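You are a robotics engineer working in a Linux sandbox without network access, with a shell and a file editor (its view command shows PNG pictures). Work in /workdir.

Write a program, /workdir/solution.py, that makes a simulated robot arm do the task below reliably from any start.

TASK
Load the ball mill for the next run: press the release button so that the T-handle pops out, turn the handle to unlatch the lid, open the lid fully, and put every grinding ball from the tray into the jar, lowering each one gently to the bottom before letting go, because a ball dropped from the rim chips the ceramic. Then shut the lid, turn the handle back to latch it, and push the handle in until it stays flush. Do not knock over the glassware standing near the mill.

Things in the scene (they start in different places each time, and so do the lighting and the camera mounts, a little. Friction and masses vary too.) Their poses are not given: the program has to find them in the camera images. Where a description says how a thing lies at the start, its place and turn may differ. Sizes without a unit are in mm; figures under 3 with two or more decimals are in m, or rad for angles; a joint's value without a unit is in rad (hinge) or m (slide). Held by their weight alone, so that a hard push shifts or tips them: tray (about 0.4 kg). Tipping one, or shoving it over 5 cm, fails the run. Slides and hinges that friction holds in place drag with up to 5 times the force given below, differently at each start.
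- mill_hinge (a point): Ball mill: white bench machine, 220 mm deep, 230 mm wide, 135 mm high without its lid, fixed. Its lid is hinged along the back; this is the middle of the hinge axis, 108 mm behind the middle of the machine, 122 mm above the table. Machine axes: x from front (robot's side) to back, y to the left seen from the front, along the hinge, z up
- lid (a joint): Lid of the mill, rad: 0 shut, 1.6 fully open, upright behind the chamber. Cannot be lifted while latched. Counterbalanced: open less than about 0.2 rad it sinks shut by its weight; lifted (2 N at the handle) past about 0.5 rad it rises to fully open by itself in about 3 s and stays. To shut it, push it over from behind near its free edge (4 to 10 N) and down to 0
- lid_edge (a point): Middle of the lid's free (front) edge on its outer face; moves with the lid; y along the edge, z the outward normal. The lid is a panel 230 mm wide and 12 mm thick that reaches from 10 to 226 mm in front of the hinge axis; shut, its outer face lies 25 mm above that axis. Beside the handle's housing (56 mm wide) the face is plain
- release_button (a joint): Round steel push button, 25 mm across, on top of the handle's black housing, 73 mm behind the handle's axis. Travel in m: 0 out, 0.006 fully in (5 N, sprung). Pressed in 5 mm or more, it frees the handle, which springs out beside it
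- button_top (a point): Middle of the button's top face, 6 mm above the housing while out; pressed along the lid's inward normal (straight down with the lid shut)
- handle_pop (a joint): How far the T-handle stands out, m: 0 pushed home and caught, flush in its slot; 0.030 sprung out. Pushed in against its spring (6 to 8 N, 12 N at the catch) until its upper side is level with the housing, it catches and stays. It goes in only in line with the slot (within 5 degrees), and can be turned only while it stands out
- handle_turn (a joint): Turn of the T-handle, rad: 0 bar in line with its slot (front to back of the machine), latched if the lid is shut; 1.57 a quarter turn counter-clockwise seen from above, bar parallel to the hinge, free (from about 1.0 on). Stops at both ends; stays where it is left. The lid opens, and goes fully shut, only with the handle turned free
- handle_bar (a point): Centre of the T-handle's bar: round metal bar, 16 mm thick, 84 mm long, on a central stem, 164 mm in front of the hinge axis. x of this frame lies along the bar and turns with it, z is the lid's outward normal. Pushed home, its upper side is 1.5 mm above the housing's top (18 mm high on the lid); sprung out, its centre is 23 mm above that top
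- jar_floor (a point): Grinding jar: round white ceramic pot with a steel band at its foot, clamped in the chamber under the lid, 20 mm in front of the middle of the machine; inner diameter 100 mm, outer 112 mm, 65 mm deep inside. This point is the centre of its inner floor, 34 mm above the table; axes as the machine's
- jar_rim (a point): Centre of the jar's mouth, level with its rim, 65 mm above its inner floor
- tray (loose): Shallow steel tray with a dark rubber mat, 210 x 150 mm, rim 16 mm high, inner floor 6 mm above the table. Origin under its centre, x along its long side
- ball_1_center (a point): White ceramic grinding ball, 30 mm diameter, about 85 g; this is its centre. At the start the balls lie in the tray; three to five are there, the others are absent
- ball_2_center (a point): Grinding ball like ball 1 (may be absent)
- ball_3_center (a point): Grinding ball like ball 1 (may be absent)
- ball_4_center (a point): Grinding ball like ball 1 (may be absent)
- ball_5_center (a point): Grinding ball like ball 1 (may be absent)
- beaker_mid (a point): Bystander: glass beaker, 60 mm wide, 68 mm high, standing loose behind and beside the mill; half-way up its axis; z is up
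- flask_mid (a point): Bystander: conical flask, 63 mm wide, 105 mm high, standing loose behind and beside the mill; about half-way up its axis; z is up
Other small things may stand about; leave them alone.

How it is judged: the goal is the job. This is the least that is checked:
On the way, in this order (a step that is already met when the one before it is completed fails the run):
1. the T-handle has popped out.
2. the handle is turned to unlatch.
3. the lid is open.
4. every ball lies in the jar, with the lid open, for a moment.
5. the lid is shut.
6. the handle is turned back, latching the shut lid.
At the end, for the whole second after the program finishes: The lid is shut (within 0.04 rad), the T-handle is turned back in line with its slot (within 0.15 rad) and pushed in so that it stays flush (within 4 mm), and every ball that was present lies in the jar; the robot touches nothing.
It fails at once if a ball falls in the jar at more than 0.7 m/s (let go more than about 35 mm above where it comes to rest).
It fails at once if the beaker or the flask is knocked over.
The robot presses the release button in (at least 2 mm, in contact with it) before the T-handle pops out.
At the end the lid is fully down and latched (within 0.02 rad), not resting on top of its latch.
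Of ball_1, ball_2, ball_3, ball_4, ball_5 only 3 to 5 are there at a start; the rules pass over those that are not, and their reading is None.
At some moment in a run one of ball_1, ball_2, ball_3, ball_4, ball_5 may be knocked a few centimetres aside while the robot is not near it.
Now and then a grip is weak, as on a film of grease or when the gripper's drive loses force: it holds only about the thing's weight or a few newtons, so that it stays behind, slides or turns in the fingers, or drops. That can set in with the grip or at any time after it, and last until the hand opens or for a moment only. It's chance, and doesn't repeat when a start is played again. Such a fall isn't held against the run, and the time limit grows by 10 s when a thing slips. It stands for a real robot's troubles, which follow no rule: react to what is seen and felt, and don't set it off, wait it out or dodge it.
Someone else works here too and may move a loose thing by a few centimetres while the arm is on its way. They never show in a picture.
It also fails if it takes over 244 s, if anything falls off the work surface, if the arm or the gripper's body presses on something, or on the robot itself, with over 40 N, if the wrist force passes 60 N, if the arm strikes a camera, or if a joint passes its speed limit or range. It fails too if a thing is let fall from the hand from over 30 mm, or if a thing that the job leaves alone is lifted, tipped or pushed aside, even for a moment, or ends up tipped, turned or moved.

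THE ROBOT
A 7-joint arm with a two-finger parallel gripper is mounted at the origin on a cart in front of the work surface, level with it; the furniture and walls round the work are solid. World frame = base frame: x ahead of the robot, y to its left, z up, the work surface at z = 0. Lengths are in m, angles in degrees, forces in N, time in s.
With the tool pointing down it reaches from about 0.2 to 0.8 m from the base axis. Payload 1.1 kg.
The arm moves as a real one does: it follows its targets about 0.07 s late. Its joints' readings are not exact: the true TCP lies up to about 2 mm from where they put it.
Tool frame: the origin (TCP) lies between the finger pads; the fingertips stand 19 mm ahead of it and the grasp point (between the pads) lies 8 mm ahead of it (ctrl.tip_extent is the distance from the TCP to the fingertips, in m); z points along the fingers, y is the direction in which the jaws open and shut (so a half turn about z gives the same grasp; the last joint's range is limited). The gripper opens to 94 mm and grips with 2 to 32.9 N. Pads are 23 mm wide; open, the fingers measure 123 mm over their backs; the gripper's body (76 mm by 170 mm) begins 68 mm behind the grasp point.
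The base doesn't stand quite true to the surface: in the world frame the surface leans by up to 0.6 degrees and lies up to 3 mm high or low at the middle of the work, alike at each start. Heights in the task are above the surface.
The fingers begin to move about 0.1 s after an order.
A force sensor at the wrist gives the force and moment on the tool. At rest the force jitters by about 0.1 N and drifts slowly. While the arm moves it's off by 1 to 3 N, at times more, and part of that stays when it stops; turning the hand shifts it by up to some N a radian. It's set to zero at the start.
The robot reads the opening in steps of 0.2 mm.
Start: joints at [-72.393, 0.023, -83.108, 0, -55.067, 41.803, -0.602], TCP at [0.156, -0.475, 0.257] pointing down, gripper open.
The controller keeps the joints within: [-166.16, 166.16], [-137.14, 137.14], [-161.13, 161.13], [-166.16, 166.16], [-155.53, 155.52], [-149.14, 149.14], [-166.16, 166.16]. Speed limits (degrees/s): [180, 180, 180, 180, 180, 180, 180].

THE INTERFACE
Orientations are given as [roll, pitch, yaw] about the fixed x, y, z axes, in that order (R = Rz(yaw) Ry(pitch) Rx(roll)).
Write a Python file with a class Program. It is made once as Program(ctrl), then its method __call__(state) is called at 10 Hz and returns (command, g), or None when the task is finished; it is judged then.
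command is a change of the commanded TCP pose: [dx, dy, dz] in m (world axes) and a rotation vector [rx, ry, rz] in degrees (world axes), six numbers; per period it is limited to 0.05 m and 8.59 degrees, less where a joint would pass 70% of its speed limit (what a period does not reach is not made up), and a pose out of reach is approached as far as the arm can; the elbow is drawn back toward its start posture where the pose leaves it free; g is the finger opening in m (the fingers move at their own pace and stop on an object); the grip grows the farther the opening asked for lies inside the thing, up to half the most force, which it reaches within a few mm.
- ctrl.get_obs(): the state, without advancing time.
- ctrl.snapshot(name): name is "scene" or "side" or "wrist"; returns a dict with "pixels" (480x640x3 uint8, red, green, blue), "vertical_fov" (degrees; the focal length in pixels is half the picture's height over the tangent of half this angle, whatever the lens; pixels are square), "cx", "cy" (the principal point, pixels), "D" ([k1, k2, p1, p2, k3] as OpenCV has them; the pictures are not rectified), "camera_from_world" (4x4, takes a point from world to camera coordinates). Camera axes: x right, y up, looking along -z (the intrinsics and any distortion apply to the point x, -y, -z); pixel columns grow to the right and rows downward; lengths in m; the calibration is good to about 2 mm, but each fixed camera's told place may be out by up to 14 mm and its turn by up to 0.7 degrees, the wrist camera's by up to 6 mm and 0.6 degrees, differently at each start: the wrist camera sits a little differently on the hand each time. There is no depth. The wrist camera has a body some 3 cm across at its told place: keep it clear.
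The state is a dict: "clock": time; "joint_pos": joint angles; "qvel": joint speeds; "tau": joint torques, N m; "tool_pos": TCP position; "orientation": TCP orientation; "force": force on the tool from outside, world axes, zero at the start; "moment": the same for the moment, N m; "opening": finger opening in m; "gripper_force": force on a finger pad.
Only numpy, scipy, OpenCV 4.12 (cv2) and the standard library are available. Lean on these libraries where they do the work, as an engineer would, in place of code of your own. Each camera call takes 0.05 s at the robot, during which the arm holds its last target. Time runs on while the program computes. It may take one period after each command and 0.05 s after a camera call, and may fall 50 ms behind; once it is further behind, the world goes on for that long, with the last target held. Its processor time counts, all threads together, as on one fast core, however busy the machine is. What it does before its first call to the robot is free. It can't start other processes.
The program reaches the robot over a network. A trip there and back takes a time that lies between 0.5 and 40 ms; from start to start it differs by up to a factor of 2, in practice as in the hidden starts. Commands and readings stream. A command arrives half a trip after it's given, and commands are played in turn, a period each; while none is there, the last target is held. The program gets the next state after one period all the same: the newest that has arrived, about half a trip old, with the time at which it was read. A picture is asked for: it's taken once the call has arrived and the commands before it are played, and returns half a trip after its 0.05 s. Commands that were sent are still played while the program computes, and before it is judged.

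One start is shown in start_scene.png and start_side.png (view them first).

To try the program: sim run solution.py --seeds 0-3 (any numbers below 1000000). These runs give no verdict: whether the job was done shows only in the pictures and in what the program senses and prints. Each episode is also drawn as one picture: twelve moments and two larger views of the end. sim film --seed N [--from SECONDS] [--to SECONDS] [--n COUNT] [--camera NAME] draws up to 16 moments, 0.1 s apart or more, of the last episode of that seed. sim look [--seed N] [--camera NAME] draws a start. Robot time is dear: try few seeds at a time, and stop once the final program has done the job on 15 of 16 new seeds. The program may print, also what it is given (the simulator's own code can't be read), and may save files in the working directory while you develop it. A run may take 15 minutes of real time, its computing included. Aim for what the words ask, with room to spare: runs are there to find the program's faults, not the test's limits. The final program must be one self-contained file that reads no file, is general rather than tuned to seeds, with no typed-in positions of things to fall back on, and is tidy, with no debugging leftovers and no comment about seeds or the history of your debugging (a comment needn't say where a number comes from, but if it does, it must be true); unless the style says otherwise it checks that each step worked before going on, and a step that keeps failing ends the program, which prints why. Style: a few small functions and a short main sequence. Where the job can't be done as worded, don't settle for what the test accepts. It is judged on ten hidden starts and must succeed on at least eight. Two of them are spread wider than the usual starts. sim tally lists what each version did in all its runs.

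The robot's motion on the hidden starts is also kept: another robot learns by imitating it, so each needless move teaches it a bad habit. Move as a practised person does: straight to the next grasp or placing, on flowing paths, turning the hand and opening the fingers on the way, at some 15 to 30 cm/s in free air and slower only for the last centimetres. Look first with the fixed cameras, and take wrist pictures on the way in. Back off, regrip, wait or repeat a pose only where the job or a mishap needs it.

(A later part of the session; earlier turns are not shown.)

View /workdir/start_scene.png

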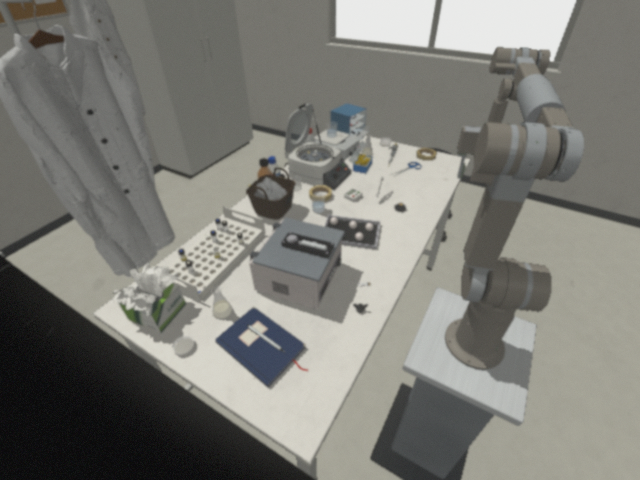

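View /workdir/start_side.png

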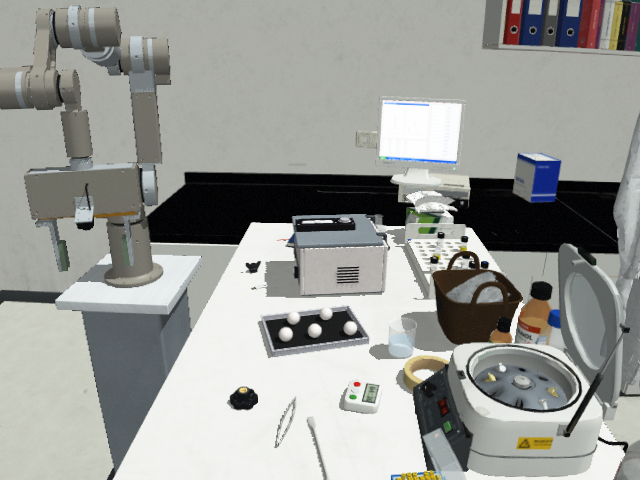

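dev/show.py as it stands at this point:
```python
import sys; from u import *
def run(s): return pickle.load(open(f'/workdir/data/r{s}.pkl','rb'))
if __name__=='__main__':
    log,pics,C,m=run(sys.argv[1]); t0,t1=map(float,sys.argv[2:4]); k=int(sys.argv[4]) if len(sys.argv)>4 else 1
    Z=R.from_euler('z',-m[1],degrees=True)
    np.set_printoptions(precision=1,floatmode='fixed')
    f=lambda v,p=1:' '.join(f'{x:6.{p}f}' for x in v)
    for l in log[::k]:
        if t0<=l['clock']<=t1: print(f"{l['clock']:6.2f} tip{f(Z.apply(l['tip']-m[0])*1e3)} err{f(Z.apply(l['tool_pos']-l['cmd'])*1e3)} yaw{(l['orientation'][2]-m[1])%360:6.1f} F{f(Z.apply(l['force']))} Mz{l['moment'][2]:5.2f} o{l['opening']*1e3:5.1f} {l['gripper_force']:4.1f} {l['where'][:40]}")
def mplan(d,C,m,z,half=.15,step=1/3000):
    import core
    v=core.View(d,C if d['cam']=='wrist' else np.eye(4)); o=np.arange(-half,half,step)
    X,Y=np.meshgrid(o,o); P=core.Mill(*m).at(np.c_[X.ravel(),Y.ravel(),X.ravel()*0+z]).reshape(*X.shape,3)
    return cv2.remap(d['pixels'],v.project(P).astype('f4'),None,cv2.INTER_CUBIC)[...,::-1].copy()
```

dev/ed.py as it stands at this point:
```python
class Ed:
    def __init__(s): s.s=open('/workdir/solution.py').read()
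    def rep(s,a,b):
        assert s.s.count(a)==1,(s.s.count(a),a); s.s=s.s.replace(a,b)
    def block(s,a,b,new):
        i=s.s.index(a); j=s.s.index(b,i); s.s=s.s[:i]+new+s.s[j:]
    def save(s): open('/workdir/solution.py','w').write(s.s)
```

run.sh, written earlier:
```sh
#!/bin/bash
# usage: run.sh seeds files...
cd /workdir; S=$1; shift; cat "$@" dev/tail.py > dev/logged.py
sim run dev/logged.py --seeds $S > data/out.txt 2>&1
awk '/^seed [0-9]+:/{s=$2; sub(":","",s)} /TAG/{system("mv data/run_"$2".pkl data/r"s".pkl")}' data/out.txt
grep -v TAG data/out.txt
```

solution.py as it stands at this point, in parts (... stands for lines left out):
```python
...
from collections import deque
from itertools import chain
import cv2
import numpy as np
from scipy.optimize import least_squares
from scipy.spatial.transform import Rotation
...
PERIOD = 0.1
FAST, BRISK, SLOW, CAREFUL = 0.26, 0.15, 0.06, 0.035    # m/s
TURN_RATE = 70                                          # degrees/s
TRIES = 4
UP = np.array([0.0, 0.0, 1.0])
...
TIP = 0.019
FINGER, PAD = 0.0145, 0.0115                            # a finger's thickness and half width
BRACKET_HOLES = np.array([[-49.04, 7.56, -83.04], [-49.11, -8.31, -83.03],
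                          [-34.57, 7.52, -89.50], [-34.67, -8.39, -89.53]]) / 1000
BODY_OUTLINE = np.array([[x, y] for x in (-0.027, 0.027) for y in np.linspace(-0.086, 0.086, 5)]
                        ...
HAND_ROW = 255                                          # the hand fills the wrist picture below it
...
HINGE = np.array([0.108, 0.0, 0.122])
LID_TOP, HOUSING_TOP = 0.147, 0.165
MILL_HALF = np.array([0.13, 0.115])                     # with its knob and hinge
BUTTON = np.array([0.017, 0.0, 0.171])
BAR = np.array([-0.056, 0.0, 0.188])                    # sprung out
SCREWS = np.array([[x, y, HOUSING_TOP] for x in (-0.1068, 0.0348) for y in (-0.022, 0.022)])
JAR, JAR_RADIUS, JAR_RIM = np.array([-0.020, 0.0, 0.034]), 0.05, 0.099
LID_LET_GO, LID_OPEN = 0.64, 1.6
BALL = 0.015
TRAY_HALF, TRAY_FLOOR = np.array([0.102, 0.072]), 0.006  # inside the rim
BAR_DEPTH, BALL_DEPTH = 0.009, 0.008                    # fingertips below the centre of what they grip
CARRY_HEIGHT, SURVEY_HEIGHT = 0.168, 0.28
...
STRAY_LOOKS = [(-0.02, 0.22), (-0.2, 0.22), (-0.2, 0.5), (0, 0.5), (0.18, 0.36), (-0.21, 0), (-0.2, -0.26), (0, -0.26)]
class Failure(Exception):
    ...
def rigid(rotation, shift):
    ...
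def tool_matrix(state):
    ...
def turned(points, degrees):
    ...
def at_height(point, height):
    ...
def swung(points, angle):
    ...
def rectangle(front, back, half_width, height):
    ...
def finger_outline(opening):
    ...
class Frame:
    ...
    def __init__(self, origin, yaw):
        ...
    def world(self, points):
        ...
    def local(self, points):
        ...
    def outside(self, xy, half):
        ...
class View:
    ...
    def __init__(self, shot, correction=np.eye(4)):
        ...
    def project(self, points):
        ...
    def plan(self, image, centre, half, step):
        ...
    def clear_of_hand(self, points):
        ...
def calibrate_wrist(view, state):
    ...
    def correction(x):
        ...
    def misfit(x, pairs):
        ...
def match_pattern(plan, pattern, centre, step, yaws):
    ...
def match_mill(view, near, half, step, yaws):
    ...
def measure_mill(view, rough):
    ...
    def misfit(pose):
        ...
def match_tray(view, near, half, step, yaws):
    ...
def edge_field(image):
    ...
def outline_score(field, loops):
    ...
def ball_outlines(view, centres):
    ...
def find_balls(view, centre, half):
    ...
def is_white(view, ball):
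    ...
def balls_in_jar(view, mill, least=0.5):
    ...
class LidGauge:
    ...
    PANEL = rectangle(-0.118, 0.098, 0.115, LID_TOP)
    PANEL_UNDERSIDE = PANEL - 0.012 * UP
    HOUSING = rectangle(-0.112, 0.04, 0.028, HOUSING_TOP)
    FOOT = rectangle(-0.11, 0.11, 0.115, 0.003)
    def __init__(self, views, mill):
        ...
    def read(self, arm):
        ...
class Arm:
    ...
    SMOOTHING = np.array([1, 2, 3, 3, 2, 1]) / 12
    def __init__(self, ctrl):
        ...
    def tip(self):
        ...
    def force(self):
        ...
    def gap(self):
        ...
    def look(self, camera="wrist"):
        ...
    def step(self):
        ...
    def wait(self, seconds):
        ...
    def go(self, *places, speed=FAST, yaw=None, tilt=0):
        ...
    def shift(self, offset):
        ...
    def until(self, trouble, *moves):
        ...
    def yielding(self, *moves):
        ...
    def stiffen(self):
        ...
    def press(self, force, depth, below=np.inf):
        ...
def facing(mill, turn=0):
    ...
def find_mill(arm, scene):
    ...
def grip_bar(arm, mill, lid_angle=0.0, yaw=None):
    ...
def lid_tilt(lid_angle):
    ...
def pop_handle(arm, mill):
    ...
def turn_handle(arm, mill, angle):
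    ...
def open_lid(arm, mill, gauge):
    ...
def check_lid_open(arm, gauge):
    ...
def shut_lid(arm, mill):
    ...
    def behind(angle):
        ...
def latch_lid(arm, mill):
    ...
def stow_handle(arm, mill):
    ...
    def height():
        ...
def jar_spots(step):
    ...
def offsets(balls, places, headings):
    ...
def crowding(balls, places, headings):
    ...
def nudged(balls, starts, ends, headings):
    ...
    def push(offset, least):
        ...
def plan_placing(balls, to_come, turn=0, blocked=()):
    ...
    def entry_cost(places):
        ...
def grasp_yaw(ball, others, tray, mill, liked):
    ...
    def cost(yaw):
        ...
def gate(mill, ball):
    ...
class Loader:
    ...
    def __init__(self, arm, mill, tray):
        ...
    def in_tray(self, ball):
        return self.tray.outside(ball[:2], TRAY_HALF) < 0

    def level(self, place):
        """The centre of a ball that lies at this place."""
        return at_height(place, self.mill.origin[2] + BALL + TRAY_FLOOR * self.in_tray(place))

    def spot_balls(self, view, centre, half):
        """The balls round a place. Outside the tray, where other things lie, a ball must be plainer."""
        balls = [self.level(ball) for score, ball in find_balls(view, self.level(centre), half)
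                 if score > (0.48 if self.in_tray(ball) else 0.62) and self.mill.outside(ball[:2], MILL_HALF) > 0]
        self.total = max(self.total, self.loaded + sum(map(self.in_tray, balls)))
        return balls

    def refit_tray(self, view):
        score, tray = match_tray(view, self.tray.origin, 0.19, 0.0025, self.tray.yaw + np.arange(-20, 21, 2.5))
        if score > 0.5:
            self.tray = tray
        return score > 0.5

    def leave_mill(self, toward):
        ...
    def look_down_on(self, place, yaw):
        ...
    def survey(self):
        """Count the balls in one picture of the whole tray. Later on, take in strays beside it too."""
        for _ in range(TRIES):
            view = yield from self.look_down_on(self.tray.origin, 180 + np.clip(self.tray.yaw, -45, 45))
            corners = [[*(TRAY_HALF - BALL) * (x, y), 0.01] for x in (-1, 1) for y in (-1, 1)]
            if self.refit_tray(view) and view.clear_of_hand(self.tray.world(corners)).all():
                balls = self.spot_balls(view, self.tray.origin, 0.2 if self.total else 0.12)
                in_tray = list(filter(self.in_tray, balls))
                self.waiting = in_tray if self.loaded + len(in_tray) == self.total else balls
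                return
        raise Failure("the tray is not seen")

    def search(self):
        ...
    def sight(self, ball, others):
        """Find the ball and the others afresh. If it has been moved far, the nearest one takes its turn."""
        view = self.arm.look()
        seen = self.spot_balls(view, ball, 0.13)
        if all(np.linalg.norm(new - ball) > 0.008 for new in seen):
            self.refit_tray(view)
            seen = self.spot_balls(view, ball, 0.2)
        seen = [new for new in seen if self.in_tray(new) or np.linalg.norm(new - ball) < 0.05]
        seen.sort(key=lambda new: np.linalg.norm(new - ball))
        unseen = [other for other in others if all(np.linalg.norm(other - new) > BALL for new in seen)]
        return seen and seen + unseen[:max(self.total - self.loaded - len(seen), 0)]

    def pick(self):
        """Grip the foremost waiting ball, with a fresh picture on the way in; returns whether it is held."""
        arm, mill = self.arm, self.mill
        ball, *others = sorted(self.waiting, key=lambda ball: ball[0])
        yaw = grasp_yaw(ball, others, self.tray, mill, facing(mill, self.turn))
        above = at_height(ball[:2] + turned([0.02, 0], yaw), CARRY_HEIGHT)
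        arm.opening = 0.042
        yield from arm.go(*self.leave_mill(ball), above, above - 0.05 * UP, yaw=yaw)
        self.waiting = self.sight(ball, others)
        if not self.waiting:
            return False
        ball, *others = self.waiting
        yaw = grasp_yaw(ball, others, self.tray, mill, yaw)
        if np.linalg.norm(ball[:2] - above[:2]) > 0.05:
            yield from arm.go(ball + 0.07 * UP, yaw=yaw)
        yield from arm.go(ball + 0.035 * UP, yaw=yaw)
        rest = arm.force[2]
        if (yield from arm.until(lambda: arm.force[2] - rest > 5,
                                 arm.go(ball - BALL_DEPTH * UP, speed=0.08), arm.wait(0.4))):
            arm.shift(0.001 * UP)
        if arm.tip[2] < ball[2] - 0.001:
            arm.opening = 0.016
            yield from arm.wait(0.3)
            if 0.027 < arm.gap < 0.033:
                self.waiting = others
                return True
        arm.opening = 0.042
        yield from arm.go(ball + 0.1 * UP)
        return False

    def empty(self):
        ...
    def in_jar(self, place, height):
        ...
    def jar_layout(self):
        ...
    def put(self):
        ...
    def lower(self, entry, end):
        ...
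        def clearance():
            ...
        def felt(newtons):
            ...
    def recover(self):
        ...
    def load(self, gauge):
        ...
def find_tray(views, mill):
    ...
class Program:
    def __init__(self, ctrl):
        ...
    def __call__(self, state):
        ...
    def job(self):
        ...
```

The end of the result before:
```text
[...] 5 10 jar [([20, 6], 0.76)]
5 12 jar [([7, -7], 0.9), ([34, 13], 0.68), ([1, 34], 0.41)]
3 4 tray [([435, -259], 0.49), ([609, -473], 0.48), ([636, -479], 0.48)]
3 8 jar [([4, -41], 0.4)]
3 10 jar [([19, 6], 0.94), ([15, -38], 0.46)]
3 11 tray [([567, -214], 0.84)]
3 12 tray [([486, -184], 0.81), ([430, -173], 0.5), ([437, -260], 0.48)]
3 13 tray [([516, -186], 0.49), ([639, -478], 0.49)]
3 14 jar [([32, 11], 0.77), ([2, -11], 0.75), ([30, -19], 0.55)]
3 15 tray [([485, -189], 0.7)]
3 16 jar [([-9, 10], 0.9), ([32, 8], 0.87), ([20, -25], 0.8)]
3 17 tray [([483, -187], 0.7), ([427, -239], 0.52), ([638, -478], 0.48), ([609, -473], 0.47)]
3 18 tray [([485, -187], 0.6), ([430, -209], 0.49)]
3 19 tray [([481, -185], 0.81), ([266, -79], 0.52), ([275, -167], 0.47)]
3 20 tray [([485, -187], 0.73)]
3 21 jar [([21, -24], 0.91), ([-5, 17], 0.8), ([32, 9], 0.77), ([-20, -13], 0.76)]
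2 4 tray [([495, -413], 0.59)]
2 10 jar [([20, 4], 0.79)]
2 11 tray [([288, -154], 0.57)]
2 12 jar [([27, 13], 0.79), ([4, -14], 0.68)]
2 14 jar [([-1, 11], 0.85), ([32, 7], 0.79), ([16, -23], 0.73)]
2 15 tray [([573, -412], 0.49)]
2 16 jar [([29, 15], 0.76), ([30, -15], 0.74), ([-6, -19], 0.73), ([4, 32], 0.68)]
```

```bash
cd /workdir/dev; cat > t10.py <<'E'
import sys; sys.path.insert(0,'..')
from show import *
import solution as S
for s in map(int,sys.argv[1:]):
    log,pics,C,m=run(s); M=S.Frame(*m); T=None
    for i,p in enumerate(pics):
        if p['cam']!='wrist' or i<4: continue
        v=S.View(p,C); t=p['st']['tool_pos']
        if M.outside(t[:2],S.MILL_HALF)>0:
            if T is None: T=S.match_tray(v,np.r_[v.eye[:2],0],.25,.0025,np.arange(-60,60,2.5))[1]
            L=[(round(T.outside(a[:2],S.TRAY_HALF)*1e3),round(float(c),2)) for c,a in S.find_balls(v,np.r_[T.origin[:2],M.origin[2]+.021],.13) if c<.9 and T.outside(a[:2],S.TRAY_HALF)<.02]
            if L: print(s,i,L)
E
python3 t10.py 11 10 9 8 7 6 5 3 2
```

```text
11 9 [(-10, 0.59)]
11 11 [(-12, 0.53)]
11 13 [(-9, 0.67)]
11 14 [(-13, 0.71)]
11 15 [(-13, 0.65)]
11 17 [(-15, 0.86)]
10 10 [(-15, 0.84)]
10 11 [(-13, 0.75)]
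10 13 [(-13, 0.8)]
10 15 [(-12, 0.9), (-25, 0.39)]
9 5 [(0, 0.41)]
7 5 [(16, 0.49), (13, 0.42)]
7 15 [(16, 0.46)]
6 5 [(-26, 0.79)]
6 9 [(18, 0.39)]
6 16 [(-32, 0.51)]
3 5 [(12, 0.41)]
3 11 [(-14, 0.84)]
3 13 [(18, 0.49)]
3 15 [(18, 0.7)]
3 17 [(20, 0.71), (11, 0.44)]
3 18 [(20, 0.6)]
3 20 [(19, 0.73)]
2 13 [(8, 0.42)]
```

```bash
cd /workdir/dev; cat > e21.py <<'E'
from ed import *
e=Ed()
e.block('    def spot_balls(self','    def refit_tray','''    def spot_balls(self, view, centre, half):
        """The balls round a place. Where none is expected, among other things, a ball must be plainer."""
        def least(ball):
            expected = self.tray.outside(ball[:2], TRAY_HALF) < -0.005 or np.linalg.norm(ball - centre) < BALL
            return 0.48 if expected else 0.62
        return [self.level(ball) for score, ball in find_balls(view, self.level(centre), half)
                if score > least(ball) and self.mill.outside(ball[:2], MILL_HALF) > 0]

''')
e.rep('''                in_tray = list(filter(self.in_tray, balls))
''','''                in_tray = list(filter(self.in_tray, balls))
                self.total = max(self.total, self.loaded + len(in_tray))
''')
e.rep('''        seen = [new for new in seen if self.in_tray(new) or''','''        self.total = max(self.total, self.loaded + sum(map(self.in_tray, seen)))
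        seen = [new for new in seen if self.in_tray(new) or''')
e.save()
E
python3 e21.py
cat > inject.py <<'E'

# fault injection: weak grips emulated by holding the order just inside the present gap
import os
_P0=Program
class Program(_P0):
    def __init__(s,c): super().__init__(c); s.n={}; s.done=set(); s.weak=None; s.puts=0; s.was=''
    def __call__(s,st):
        r=super().__call__(st)
        if r is None: return r
        names=[];g=s.steps
        while g is not None and hasattr(g,'gi_code'): names.append(g.gi_code.co_name); g=g.gi_yieldfrom
        key=names[2] if names[1]=='load' else names[1]
        if key!=s.was: s.n[key]=s.n.get(key,0)+1; s.k=0
        s.was=key; s.k+=1
        for f in FAULTS:
            if f not in s.done and f[:3]==(key,s.n[key],s.k):
                s.done.add(f); s.weak=[f[3],f[4],st['opening']]; print(round(st['clock'],1),'INJECT',f)
        if s.weak:
            if r[1]>st['opening']+0.002 or s.weak[1]<=0: s.weak=None
            else:
                s.weak[1]-=1
                return r[0],(st['opening']-0.0003 if s.weak[0]=='weak' else s.weak[2]+0.004)
        return r
E
echo "FAULTS=[('turn_handle',1,5,'weak',99),('open_lid',1,6,'open',8),('put',1,6,'open',2),('latch_lid',1,20,'weak',99)]" > f1.py
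cd ..; dev/run.sh 12 solution.py dev/f1.py dev/inject.py
```

```text
seed 12: ran (63.21 s, 0.13 s of it while the program computed)
  peaks (forces smoothed over 0.04 s; joint_speed as a share of its limit): {'wrist_N': 17.66, 'joint_speed': 0.46}; upsets: ['ball_3 knocked at 15.8 s']
  printed:
    2.7 measure_mill ([590, 10, -2], np.float64(-9.4))
    4.8   press [17.3, -0.1, 164.3] [-2.6  0.3 10.5]
    7.1 INJECT ('turn_handle', 1, 5, 'weak', 99)
    9.0 INJECT ('open_lid', 1, 6, 'open', 8)
    12.0 refit_tray (True, [561, -286, 11], -5.0)
    12.0 spot_balls [[494, -315], [595, -249], [565, -315], [622, -329]]
    12.0 plan_placing ((17, -17), (17, -17), -45, 'pre', [])
    12.7 spot_balls [[624, -329], [566, -315], [495, -315], [596, -249]]
    14.3 read 1.6
    14.9 INJECT ('put', 1, 6, 'open', 2)
    16.3 refit_tray (True, [563, -286, 11], -5.0)
    16.3 spot_balls [[595, -249], [513, -226], [652, -252], [643, -348]]
    17.7 spot_balls [[598, -249], [515, -226], [656, -236]]
    20.9 plan_placing ((17, -17), (17, -17), -45, 'balls', [])
    23.0   press [-3.0, -17.5, 40.1] [-1.3 -0.6  4.1]
    23.1 plan_placing ((-23, 6), (9, 10), -15, 'pre', [(17, -17)])
    25.1 spot_balls [[597, -249], [652, -236], [641, -344]]
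    28.4 plan_placing ((-23, 6), (-23, 6), -15, 'balls', [(8, -24)])
    30.4   press [-42.5, 4.6, 41.1] [-1.3 -0.4  3.3]
    30.5 plan_placing ((17, 17), (2, -2), 45, 'pre', [(8, -24), (-23, 6)])
    33.0 spot_balls [[651, -239], [641, -348]]
    36.6 plan_placing ((17, 17), (2, -2), 45, 'balls', [(-23, 4), (6, -25)])
    40.0   press [-17.3, -2.3, 42.4] [-2.2  2.  12.9]
    40.1 plan_placing ((17, 17), (17, 17), 45, 'pre', [(-32, -6), (-3, -34), (2, -2)])
    42.4 spot_balls [[646, -237]]
    46.1 plan_placing ((17, 17), (17, 17), 45, 'balls', [(-4, 1), (-35, -11), (-17, -33)])
    48.1   press [-2.9, 16.5, 41.8] [-0.7  0.5  4.5]
    54.1   press [-77.7, -65.7, 147.3] [-2.   0.6  8.4]
    56.0 INJECT ('latch_lid', 1, 20, 'weak', 99)
    60.4   press [-55.8, -0.2, 164.5] [-5.6 -0.3 16.2]
    {'find_mill': 3, 'pop_handle': 11, 'turn_handle': 9, 'open_lid': 8, 'load/survey': 2, 'load/pick': 7, 'load/put': 14, 'load/go': 9, 'shut_lid': 8, 'latch_lid': 10, 'stow_handle': 18, '': 1}
seed 12 drawn, picture: /workdir/pics/film_31_12.png
1 run
```

```bash
cd /workdir; ls -t data | head -4; cat data/out.txt | tail -5; cd dev; python3 show.py 12 6.8 11.2; python3 show.py 12 55.3 58.3 
```

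```text
out.txt
r12.pkl
r11.pkl
r10.pkl
    60.4   press [-55.8, -0.2, 164.5] [-5.6 -0.3 16.2]
    TAG 0.43142
    {'find_mill': 3, 'pop_handle': 11, 'turn_handle': 9, 'open_lid': 8, 'load/survey': 2, 'load/pick': 7, 'load/put': 14, 'load/go': 9, 'shut_lid': 8, 'latch_lid': 10, 'stow_handle': 18, '': 1}
seed 12 drawn, picture: /workdir/pics/film_31_12.png
1 run
  6.81 tip -55.8   -0.6  179.8 err   0.2   -0.6    0.8 yaw 180.1 F   0.4   -1.7    0.5 Mz 0.02 o 15.8 16.4 turn_handle/until
  6.91 tip -55.8   -0.6  179.8 err   0.2   -0.6    0.8 yaw 181.1 F  -0.1   -0.9    0.7 Mz-0.37 o 15.8 16.6 turn_handle/until
  7.01 tip -55.8   -0.7  179.8 err   0.2   -0.6    0.8 yaw 183.4 F  -0.1   -1.0    0.7 Mz-0.48 o 15.8 16.7 turn_handle/until
  7.11 tip -55.8   -0.7  179.8 err   0.2   -0.7    0.8 yaw 187.5 F  -0.5   -2.1    0.6 Mz-0.52 o 15.8 16.8 turn_handle/until
  7.21 tip -55.8   -0.8  179.8 err   0.2   -0.6    0.8 yaw 193.1 F  -1.5   -4.2    1.2 Mz-0.52 o 15.8 16.8 turn_handle/until
  7.31 tip -55.9   -0.9  179.8 err   0.1   -0.5    0.8 yaw 199.7 F  -0.5   -4.2    0.7 Mz-0.54 o 16.0 16.9 turn_handle/until
  7.41 tip -55.8   -1.0  179.8 err   0.0   -0.2    0.8 yaw 206.6 F   1.7   -5.5    1.3 Mz-0.51 o 16.0 16.9 turn_handle/until
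  7.51 tip -55.8   -1.1  179.8 err  -0.0   -0.0    0.8 yaw 213.5 F   1.5   -4.7    0.9 Mz-0.52 o 16.0 16.2 turn_handle/until
  7.61 tip -55.8   -1.2  179.8 err  -0.0    0.3    0.8 yaw 220.5 F   1.6   -5.7    1.8 Mz-0.52 o 16.0 16.2 turn_handle/until
  7.71 tip -55.7   -1.3  179.8 err  -0.1    0.6    0.8 yaw 227.5 F   2.2   -5.7    0.6 Mz-0.52 o 16.0 16.1 turn_handle/until
  7.81 tip -55.6   -1.4  179.8 err  -0.0    0.7    0.8 yaw 234.4 F   2.4   -4.3   -0.6 Mz-0.53 o 16.0 16.9 turn_handle/until
  7.91 tip -55.5   -1.5  179.8 err  -0.0    1.2    0.8 yaw 241.4 F   2.9   -6.3   -0.7 Mz-0.52 o 16.0 16.8 turn_handle/until
  8.01 tip -55.5   -1.6  179.8 err  -0.1    1.6    0.8 yaw 248.4 F   4.3   -6.0   -1.8 Mz-0.51 o 16.0 16.9 turn_handle/until
  8.11 tip -55.4   -1.6  179.8 err  -0.1    2.1    0.8 yaw 255.1 F   3.7   -6.6   -1.7 Mz-0.52 o 16.0 16.8 turn_handle/until
  8.21 tip -55.3   -1.6  179.8 err  -0.2    2.5    0.8 yaw 261.0 F   4.9   -5.6   -2.1 Mz-0.50 o 16.0 16.7 turn_handle/until
  8.31 tip -55.2   -1.7  179.9 err  -0.5    3.0    0.9 yaw 265.6 F   5.6   -6.5   -2.2 Mz-0.51 o 16.0 16.6 turn_handle/until
  8.41 tip -55.1   -1.9  179.9 err  -0.7    2.7    0.9 yaw 268.4 F   5.5   -2.0   -1.9 Mz-0.47 o 16.0 16.4 turn_handle/until
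  8.51 tip -55.1   -1.9  179.8 err  -1.4    2.6    0.2 yaw 269.8 F   5.4   -0.5   -2.7 Mz-0.48 o 16.0 16.3 open_lid/until
  8.61 tip -55.1   -1.9  179.9 err  -2.7    2.6   -1.7 yaw 270.2 F   5.4   -0.5   -2.8 Mz-0.46 o 16.0 16.3 open_lid/until
  8.71 tip -54.9   -1.9  180.4 err  -5.0    2.5   -4.8 yaw 270.3 F   5.9   -1.2   -4.8 Mz-0.46 o 16.0 16.2 open_lid/until
  8.81 tip -53.8   -2.0  183.0 err  -7.2    2.4   -7.8 yaw 270.4 F   4.1    1.1   -4.2 Mz-0.42 o 16.0 16.8 open_lid/until
  8.91 tip -51.9   -2.0  187.5 err  -9.1    2.4  -10.2 yaw 270.3 F   1.1    1.2   -3.2 Mz-0.36 o 16.0 16.7 open_lid/until
  9.01 tip -49.3   -1.9  193.2 err -10.9    2.4  -11.8 yaw 270.3 F   0.1    1.2   -3.8 Mz-0.35 o 16.0 16.6 open_lid/until
  9.11 tip -45.8   -1.9  200.1 err -12.2    2.5  -12.1 yaw 270.3 F  -0.4    1.9   -3.6 Mz-0.33 o 16.2 16.5 open_lid/until
  9.21 tip -41.0   -2.2  208.1 err -12.5    2.2  -11.1 yaw 270.5 F  -2.2    0.1   -0.7 Mz-0.03 o 19.6  0.8 open_lid/until
  9.31 tip -36.3   -2.2  215.3 err -13.2    2.2  -10.6 yaw 270.5 F  -1.9    0.9   -1.2 Mz-0.04 o 20.0  1.0 open_lid/until
  9.41 tip -31.4   -2.2  222.4 err -14.0    2.3  -10.0 yaw 270.5 F  -3.4    0.7   -0.4 Mz-0.04 o 20.0  1.2 open_lid/until
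  9.51 tip -26.3   -2.1  229.2 err -14.9    2.3   -9.4 yaw 270.5 F  -1.8    1.0   -0.7 Mz-0.06 o 20.0  0.7 open_lid/until
  9.61 tip -21.3   -2.3  235.6 err -16.3    2.1   -8.8 yaw 270.5 F  -1.0    0.9   -0.6 Mz-0.02 o 20.0  0.7 open_lid/until
  9.71 tip -15.6   -2.3  241.9 err -17.2    2.1   -8.1 yaw 270.4 F  -1.6    0.2   -0.5 Mz-0.04 o 20.0  1.0 open_lid/until
  9.81 tip  -9.3   -2.2  248.0 err -17.1    2.3   -6.9 yaw 270.4 F  -2.2    1.2   -0.0 Mz-0.04 o 20.0  1.3 open_lid/until
  9.91 tip  -2.8   -2.1  253.7 err -15.8    2.3   -5.1 yaw 270.4 F  -3.0    0.3    1.9 Mz-0.07 o 20.0  1.7 open_lid/until
 10.01 tip   1.8   -2.1  259.1 err -14.2    2.4   -2.6 yaw 270.4 F  -5.3    0.9    5.5 Mz-0.25 o 16.2 16.4 open_lid/until
 10.11 tip   6.5   -2.1  262.6 err -11.3    2.5   -2.7 yaw 270.4 F  -5.2    1.2    4.5 Mz-0.26 o 16.2 16.4 open_lid/go
 10.21 tip  10.1   -2.0  265.2 err  -9.4    2.5   -6.8 yaw 270.4 F  -4.0    1.0    3.5 Mz-0.24 o 16.2 16.4 open_lid/go
 10.31 tip  16.9   -2.3  268.3 err  -3.7    2.3  -15.9 yaw 270.3 F   1.4   -0.3   -0.8 Mz 0.02 o 28.7  0.0 open_lid/go
 10.41 tip  19.2   -3.3  274.4 err  -0.2    1.2  -28.0 yaw 270.2 F  -0.2    0.4   -0.0 Mz 0.01 o 41.8  0.0 open_lid/go
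 10.51 tip  20.2   -3.4  284.8 err   5.1    3.0  -37.3 yaw 270.2 F  -0.4    0.1   -0.9 Mz-0.00 o 43.8  0.0 load/survey/look_down_on/go
 10.61 tip  19.2   -3.6  306.0 err  11.3    8.6  -33.2 yaw 270.0 F  -1.3    0.0   -0.4 Mz 0.02 o 44.0  0.0 load/survey/look_down_on/go
 10.71 tip  17.2   -6.0  330.5 err  18.2   17.9  -19.4 yaw 269.0 F  -0.5   -1.1    1.2 Mz-0.02 o 44.0  0.0 load/survey/look_down_on/go
 10.81 tip   9.4  -13.2  347.7 err  19.6   28.3   -6.7 yaw 266.8 F   1.2    0.2    0.8 Mz 0.01 o 44.0  0.0 load/survey/look_down_on/go
 10.91 tip  -0.2  -26.7  357.0 err  19.0   36.4    2.0 yaw 262.9 F  -1.2    0.7   -0.1 Mz-0.02 o 44.0  0.0 load/survey/look_down_on/go
 11.01 tip  -9.6  -45.6  360.3 err  18.1   41.0    6.8 yaw 257.4 F   1.9    0.5    1.4 Mz-0.00 o 44.0  0.0 load/survey/look_down_on/go
 11.11 tip -18.5  -68.1  359.9 err  17.8   42.1    8.1 yaw 251.1 F   1.1   -0.6   -0.4 Mz 0.02 o 44.0  0.0 load/survey/look_down_on/go
 55.31 tip -56.3  -21.9  181.2 err  -0.3  -13.3    1.6 yaw 270.0 F  -0.7    0.6    0.4 Mz 0.00 o 44.0  0.0 latch_lid/grip_bar/wait
 55.41 tip -56.2  -12.8  180.6 err  -0.2   -9.4    1.4 yaw 270.1 F   0.3    0.1    0.2 Mz-0.01 o 44.0  0.0 latch_lid/grip_bar/wait
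 55.51 tip -56.1   -5.9  180.1 err  -0.1   -5.1    1.1 yaw 270.1 F   0.7    0.2    0.1 Mz-0.02 o 44.0  0.0 latch_lid/grip_bar/wait
 55.61 tip -56.1   -1.7  179.9 err  -0.1   -1.8    0.9 yaw 270.1 F  -0.3    0.2    0.2 Mz-0.00 o 44.0  0.0 latch_lid/grip_bar/wait
 55.71 tip -56.0   -0.1  179.8 err  -0.0   -0.1    0.8 yaw 270.1 F  -0.1    0.3    0.2 Mz 0.01 o 44.0  0.0 latch_lid/grip_bar/wait
 55.81 tip -55.9   -0.2  179.8 err   0.1   -0.2    0.8 yaw 270.0 F   0.1    0.1    0.0 Mz 0.00 o 31.5  0.0 latch_lid/grip_bar/wait
 55.91 tip -54.8   -0.2  180.0 err   1.2   -0.2    1.0 yaw 269.9 F   1.5   -0.3   -2.9 Mz-0.22 o 16.0 16.4 latch_lid/grip_bar/wait
 56.01 tip -54.7   -0.2  180.0 err   1.2   -0.2    1.0 yaw 269.9 F   0.5    0.7   -1.1 Mz-0.21 o 16.0 16.4 latch_lid/turn_handle/until
 56.11 tip -54.8   -0.2  180.0 err   1.2   -0.2    1.0 yaw 269.7 F   0.8    0.5   -1.4 Mz-0.17 o 16.0 16.3 latch_lid/turn_handle/until
 56.21 tip -54.7   -0.2  180.0 err   1.2   -0.2    1.0 yaw 268.8 F   0.5    0.5   -1.1 Mz 0.01 o 16.0  7.5 latch_lid/turn_handle/until
 56.31 tip -54.7   -0.2  180.1 err   1.3   -0.2    1.1 yaw 266.5 F   1.2    0.8   -0.7 Mz 0.40 o 16.0 12.6 latch_lid/turn_handle/until
 56.41 tip -54.7   -0.2  180.1 err   1.3   -0.2    1.1 yaw 262.4 F   0.4   -0.7   -0.5 Mz 0.50 o 16.0 15.4 latch_lid/turn_handle/until
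 56.51 tip -54.6   -0.2  180.1 err   1.3   -0.2    1.1 yaw 256.7 F   2.0   -0.2   -0.6 Mz 0.51 o 16.0 15.4 latch_lid/turn_handle/until
 56.61 tip -54.6   -0.2  180.1 err   1.3   -0.2    1.1 yaw 250.1 F   1.6    0.6   -0.4 Mz 0.52 o 16.0 17.0 latch_lid/turn_handle/until
 56.71 tip -54.6   -0.2  180.1 err   1.4   -0.2    1.1 yaw 243.1 F   2.7   -1.6   -0.6 Mz 0.52 o 16.0 17.0 latch_lid/turn_handle/until
 56.81 tip -54.5   -0.2  180.1 err   1.4   -0.2    1.1 yaw 236.0 F   3.0   -2.6   -1.4 Mz 0.49 o 16.0 17.0 latch_lid/turn_handle/until
 56.91 tip -54.5   -0.3  180.1 err   1.2   -0.3    1.1 yaw 229.0 F   4.9    0.7   -0.6 Mz 0.51 o 16.0 17.0 latch_lid/turn_handle/until
 57.01 tip -54.5   -0.3  180.1 err   1.0   -0.4    1.1 yaw 221.9 F   4.1   -0.4   -1.2 Mz 0.51 o 16.0 17.0 latch_lid/turn_handle/until
 57.11 tip -54.4   -0.4  180.1 err   0.9   -0.5    1.1 yaw 214.9 F   3.6    1.4   -1.3 Mz 0.50 o 16.0 17.0 latch_lid/turn_handle/until
 57.21 tip -54.4   -0.4  180.1 err   0.9   -0.5    1.1 yaw 207.8 F   2.8   -0.2   -2.6 Mz 0.49 o 16.0 17.0 latch_lid/turn_handle/until
 57.31 tip -54.4   -0.5  180.1 err   0.7   -0.6    1.1 yaw 200.8 F   3.8    0.1   -2.7 Mz 0.50 o 16.0 17.0 latch_lid/turn_handle/until
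 57.41 tip -54.4   -0.6  180.1 err   0.4   -0.7    1.1 yaw 194.0 F   5.6   -1.0   -2.7 Mz 0.51 o 16.0 17.0 latch_lid/turn_handle/until
 57.51 tip -54.3   -0.6  179.9 err   0.5   -0.8    1.0 yaw 188.0 F   1.3   -1.0   -0.7 Mz 0.49 o 16.0 17.0 latch_lid/turn_handle/until
 57.61 tip -54.3   -0.7  179.9 err   0.5   -0.8    0.9 yaw 183.4 F  -0.5   -1.0    0.8 Mz 0.48 o 16.0 16.9 latch_lid/turn_handle/until
 57.71 tip -54.3   -0.7  179.9 err   0.5   -0.8    1.0 yaw 180.6 F   0.7   -1.2   -0.0 Mz 0.48 o 16.0 16.8 latch_lid/turn_handle/until
 57.81 tip -54.3   -0.7  179.9 err   0.5   -0.8    1.0 yaw 179.1 F   0.6   -1.7    0.4 Mz 0.47 o 16.0 16.6 stow_handle/wait
 57.91 tip -54.3   -0.7  179.9 err   0.5   -0.8    0.1 yaw 178.6 F   0.4   -1.8    0.3 Mz 0.47 o 16.0 16.6 stow_handle/go
 58.01 tip -54.4   -0.6  179.9 err   0.5   -0.8   -2.3 yaw 178.3 F  -0.3   -0.3   -0.2 Mz 0.00 o 24.2  0.0 stow_handle/go
 58.11 tip -54.2   -0.6  181.0 err   1.0   -0.7   -6.0 yaw 178.3 F  -0.4   -0.3    0.1 Mz-0.01 o 25.7  0.0 stow_handle/go
 58.21 tip -54.3   -0.2  183.5 err   1.1   -0.2  -10.0 yaw 178.6 F  -0.3    0.2    0.2 Mz-0.01 o 25.9  0.0 stow_handle/wait
```

```bash
cd /workdir/dev; cat > e22.py <<'E'
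from ed import *
e=Ed()
e.rep('''        yaw = grasp_yaw(ball, others, self.tray, mill, yaw)
''','''        yaw = grasp_yaw(ball, others, self.tray, mill, yaw)
        if not self.in_tray(ball) and mill.outside(ball[:2] + turned(BODY_OUTLINE, yaw), MILL_HALF).min() < 0:
            raise Failure("a stray ball lies too close to the mill to be gripped")
''')
e.save()
E
python3 e22.py
sed -i "s/s.weak\[2\]+0.004/s.weak[2]+s.weak[0]/; s/if r\[1\]>st\['opening'\]+0.002 or/if r[1]>s.weak[2]+0.002 or/" inject.py
echo "FAULTS=[('turn_handle',1,5,0.011,99),('open_lid',1,4,0.03,5),('put',2,11,0.006,2),('latch_lid',1,26,0.005,99)]" > f1.py
cd ..; dev/run.sh 13 solution.py dev/f1.py dev/inject.py
```

```text
seed 13: ran (92.27 s, 1.3 s of it while the program computed)
  peaks (forces smoothed over 0.04 s; joint_speed as a share of its limit): {'wrist_N': 15.31, 'joint_speed': 0.51}; upsets: ['ball_1 knocked at 43.4 s']
  printed:
    2.6 measure_mill ([560, 13, -1], np.float64(-6.8))
    4.8   press [17.3, -0.1, 163.8] [-2.3 -0.2 11.2]
    7.1 INJECT ('turn_handle', 1, 5, 0.011, 99)
    10.6 INJECT ('open_lid', 1, 4, 0.03, 5)
    12.9 read 0.0
    18.7 refit_tray (True, [498, -336, 11], 10.0)
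    18.7 spot_balls [[514, -374], [523, -302], [575, -355], [462, -300], [430, -377]]
    18.7 plan_placing ((17, -17), (17, -17), -45, 'pre', [])
    19.5 spot_balls [[523, -302], [514, -374], [429, -376], [462, -300], [575, -355]]
    21.1 read 1.52
    23.4 plan_placing ((17, -17), (17, -17), -45, 'balls', [])
    25.6   press [-3.0, -17.5, 38.9] [-0.1 -0.6  3.7]
    25.7 plan_placing ((-17, 17), (13, 5), -45, 'pre', [(17, -17)])
    27.7 spot_balls [[514, -375], [522, -302], [461, -300], [575, -355]]
    30.3 INJECT ('put', 2, 11, 0.006, 2)
    34.1 refit_tray (True, [500, -336, 11], 10.0)
    34.1 spot_balls [[575, -355], [514, -374], [523, -302]]
    35.2 spot_balls [[513, -374], [522, -302], [574, -355]]
    38.8 plan_placing ((-23, 6), (-23, 6), -15, 'balls', [(4, -31)])
    41.1   press [-42.4, 5.6, 40.0] [-0.  -0.7  3.9]
    41.2 plan_placing ((-10, -10), (-10, -10), -45, 'pre', [(4, -31), (-23, 6)])
    43.3 spot_balls [[575, -355], [522, -302]]
    46.7 plan_placing ((-10, -10), (-10, -10), -45, 'balls', [(-9, 32), (-31, 12)])
    48.9   press [-29.9, -10.6, 40.3] [-0.7 -0.5  4.7]
    49.0 plan_placing ((18, -13), (5, -3), -30, 'pre', [(-9, 32), (-31, 12), (-10, -10)])
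    51.4 spot_balls [[575, -355]]
    55.0 plan_placing ((18, -13), (5, -3), -30, 'balls', [(-10, 31), (-29, 12), (-10, -9)])
    58.3   press [-14.4, -3.5, 40.3] [-0.7 -0.8  7.5]
    58.4 plan_placing ((17, -17), (17, -17), -45, 'pre', [(-5, 35), (-30, 18), (-31, -12), (5, -3)])
    60.9 refit_tray (True, [498, -336, 11], 10.0)
    60.9 spot_balls []
    63.7 spot_balls [[481, -113]]
    65.1 spot_balls []
    65.1 refit_tray (False, [498, -336, 11], 10.0)
    65.1 spot_balls []
    67.2 refit_tray (True, [500, -336, 11], 10.0)
    67.2 spot_balls [[483, -119]]
    69.0 spot_balls []
    69.0 refit_tray (False, [500, -336, 11], 10.0)
    69.0 spot_balls []
    70.9 refit_tray (True, [500, -336, 11], 10.0)
    70.9 spot_balls [[483, -119]]
    72.6 spot_balls []
    72.6 refit_tray (False, [500, -336, 11], 10.0)
    72.6 spot_balls []
    74.5 refit_tray (True, [500, -336, 11], 10.0)
    74.5 spot_balls [[483, -119]]
    76.3 spot_balls []
    76.3 refit_tray (False, [500, -336, 11], 10.0)
    76.3 spot_balls []
    78.2 refit_tray (True, [500, -336, 11], 10.0)
    78.2 spot_balls [[483, -119]]
    79.9 spot_balls []
    79.9 refit_tray (False, [500, -336, 11], 10.0)
    79.9 spot_balls []
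    81.9 refit_tray (True, [500, -336, 11], 10.0)
    81.9 spot_balls [[483, -119]]
    83.6 spot_balls []
    83.6 refit_tray (False, [500, -336, 11], 10.0)
    83.6 spot_balls []
    85.5 refit_tray (True, [500, -336, 11], 10.0)
    85.5 spot_balls [[483, -119]]
    87.2 spot_balls []
    87.2 refit_tray (False, [500, -336, 11], 10.0)
    87.2 spot_balls []
    89.2 refit_tray (True, [500, -336, 11], 10.0)
    89.2 spot_balls [[483, -119]]
    90.8 spot_balls []
    90.8 refit_tray (False, [500, -336, 11], 10.0)
    90.8 spot_balls []
    Stopped: the balls cannot all be brought to the jar
    {'find_mill': 3, 'pop_handle': 13, 'turn_handle': 7, 'open_lid': 8, 'load/survey': 3, 'load/pick': 9, 'load/put': 13, 'load/go': 17, 'load/recover': 2, 'load/search': 2, '': 1}
seed 13 drawn, picture: /workdir/pics/film_32_13.png
1 run
```

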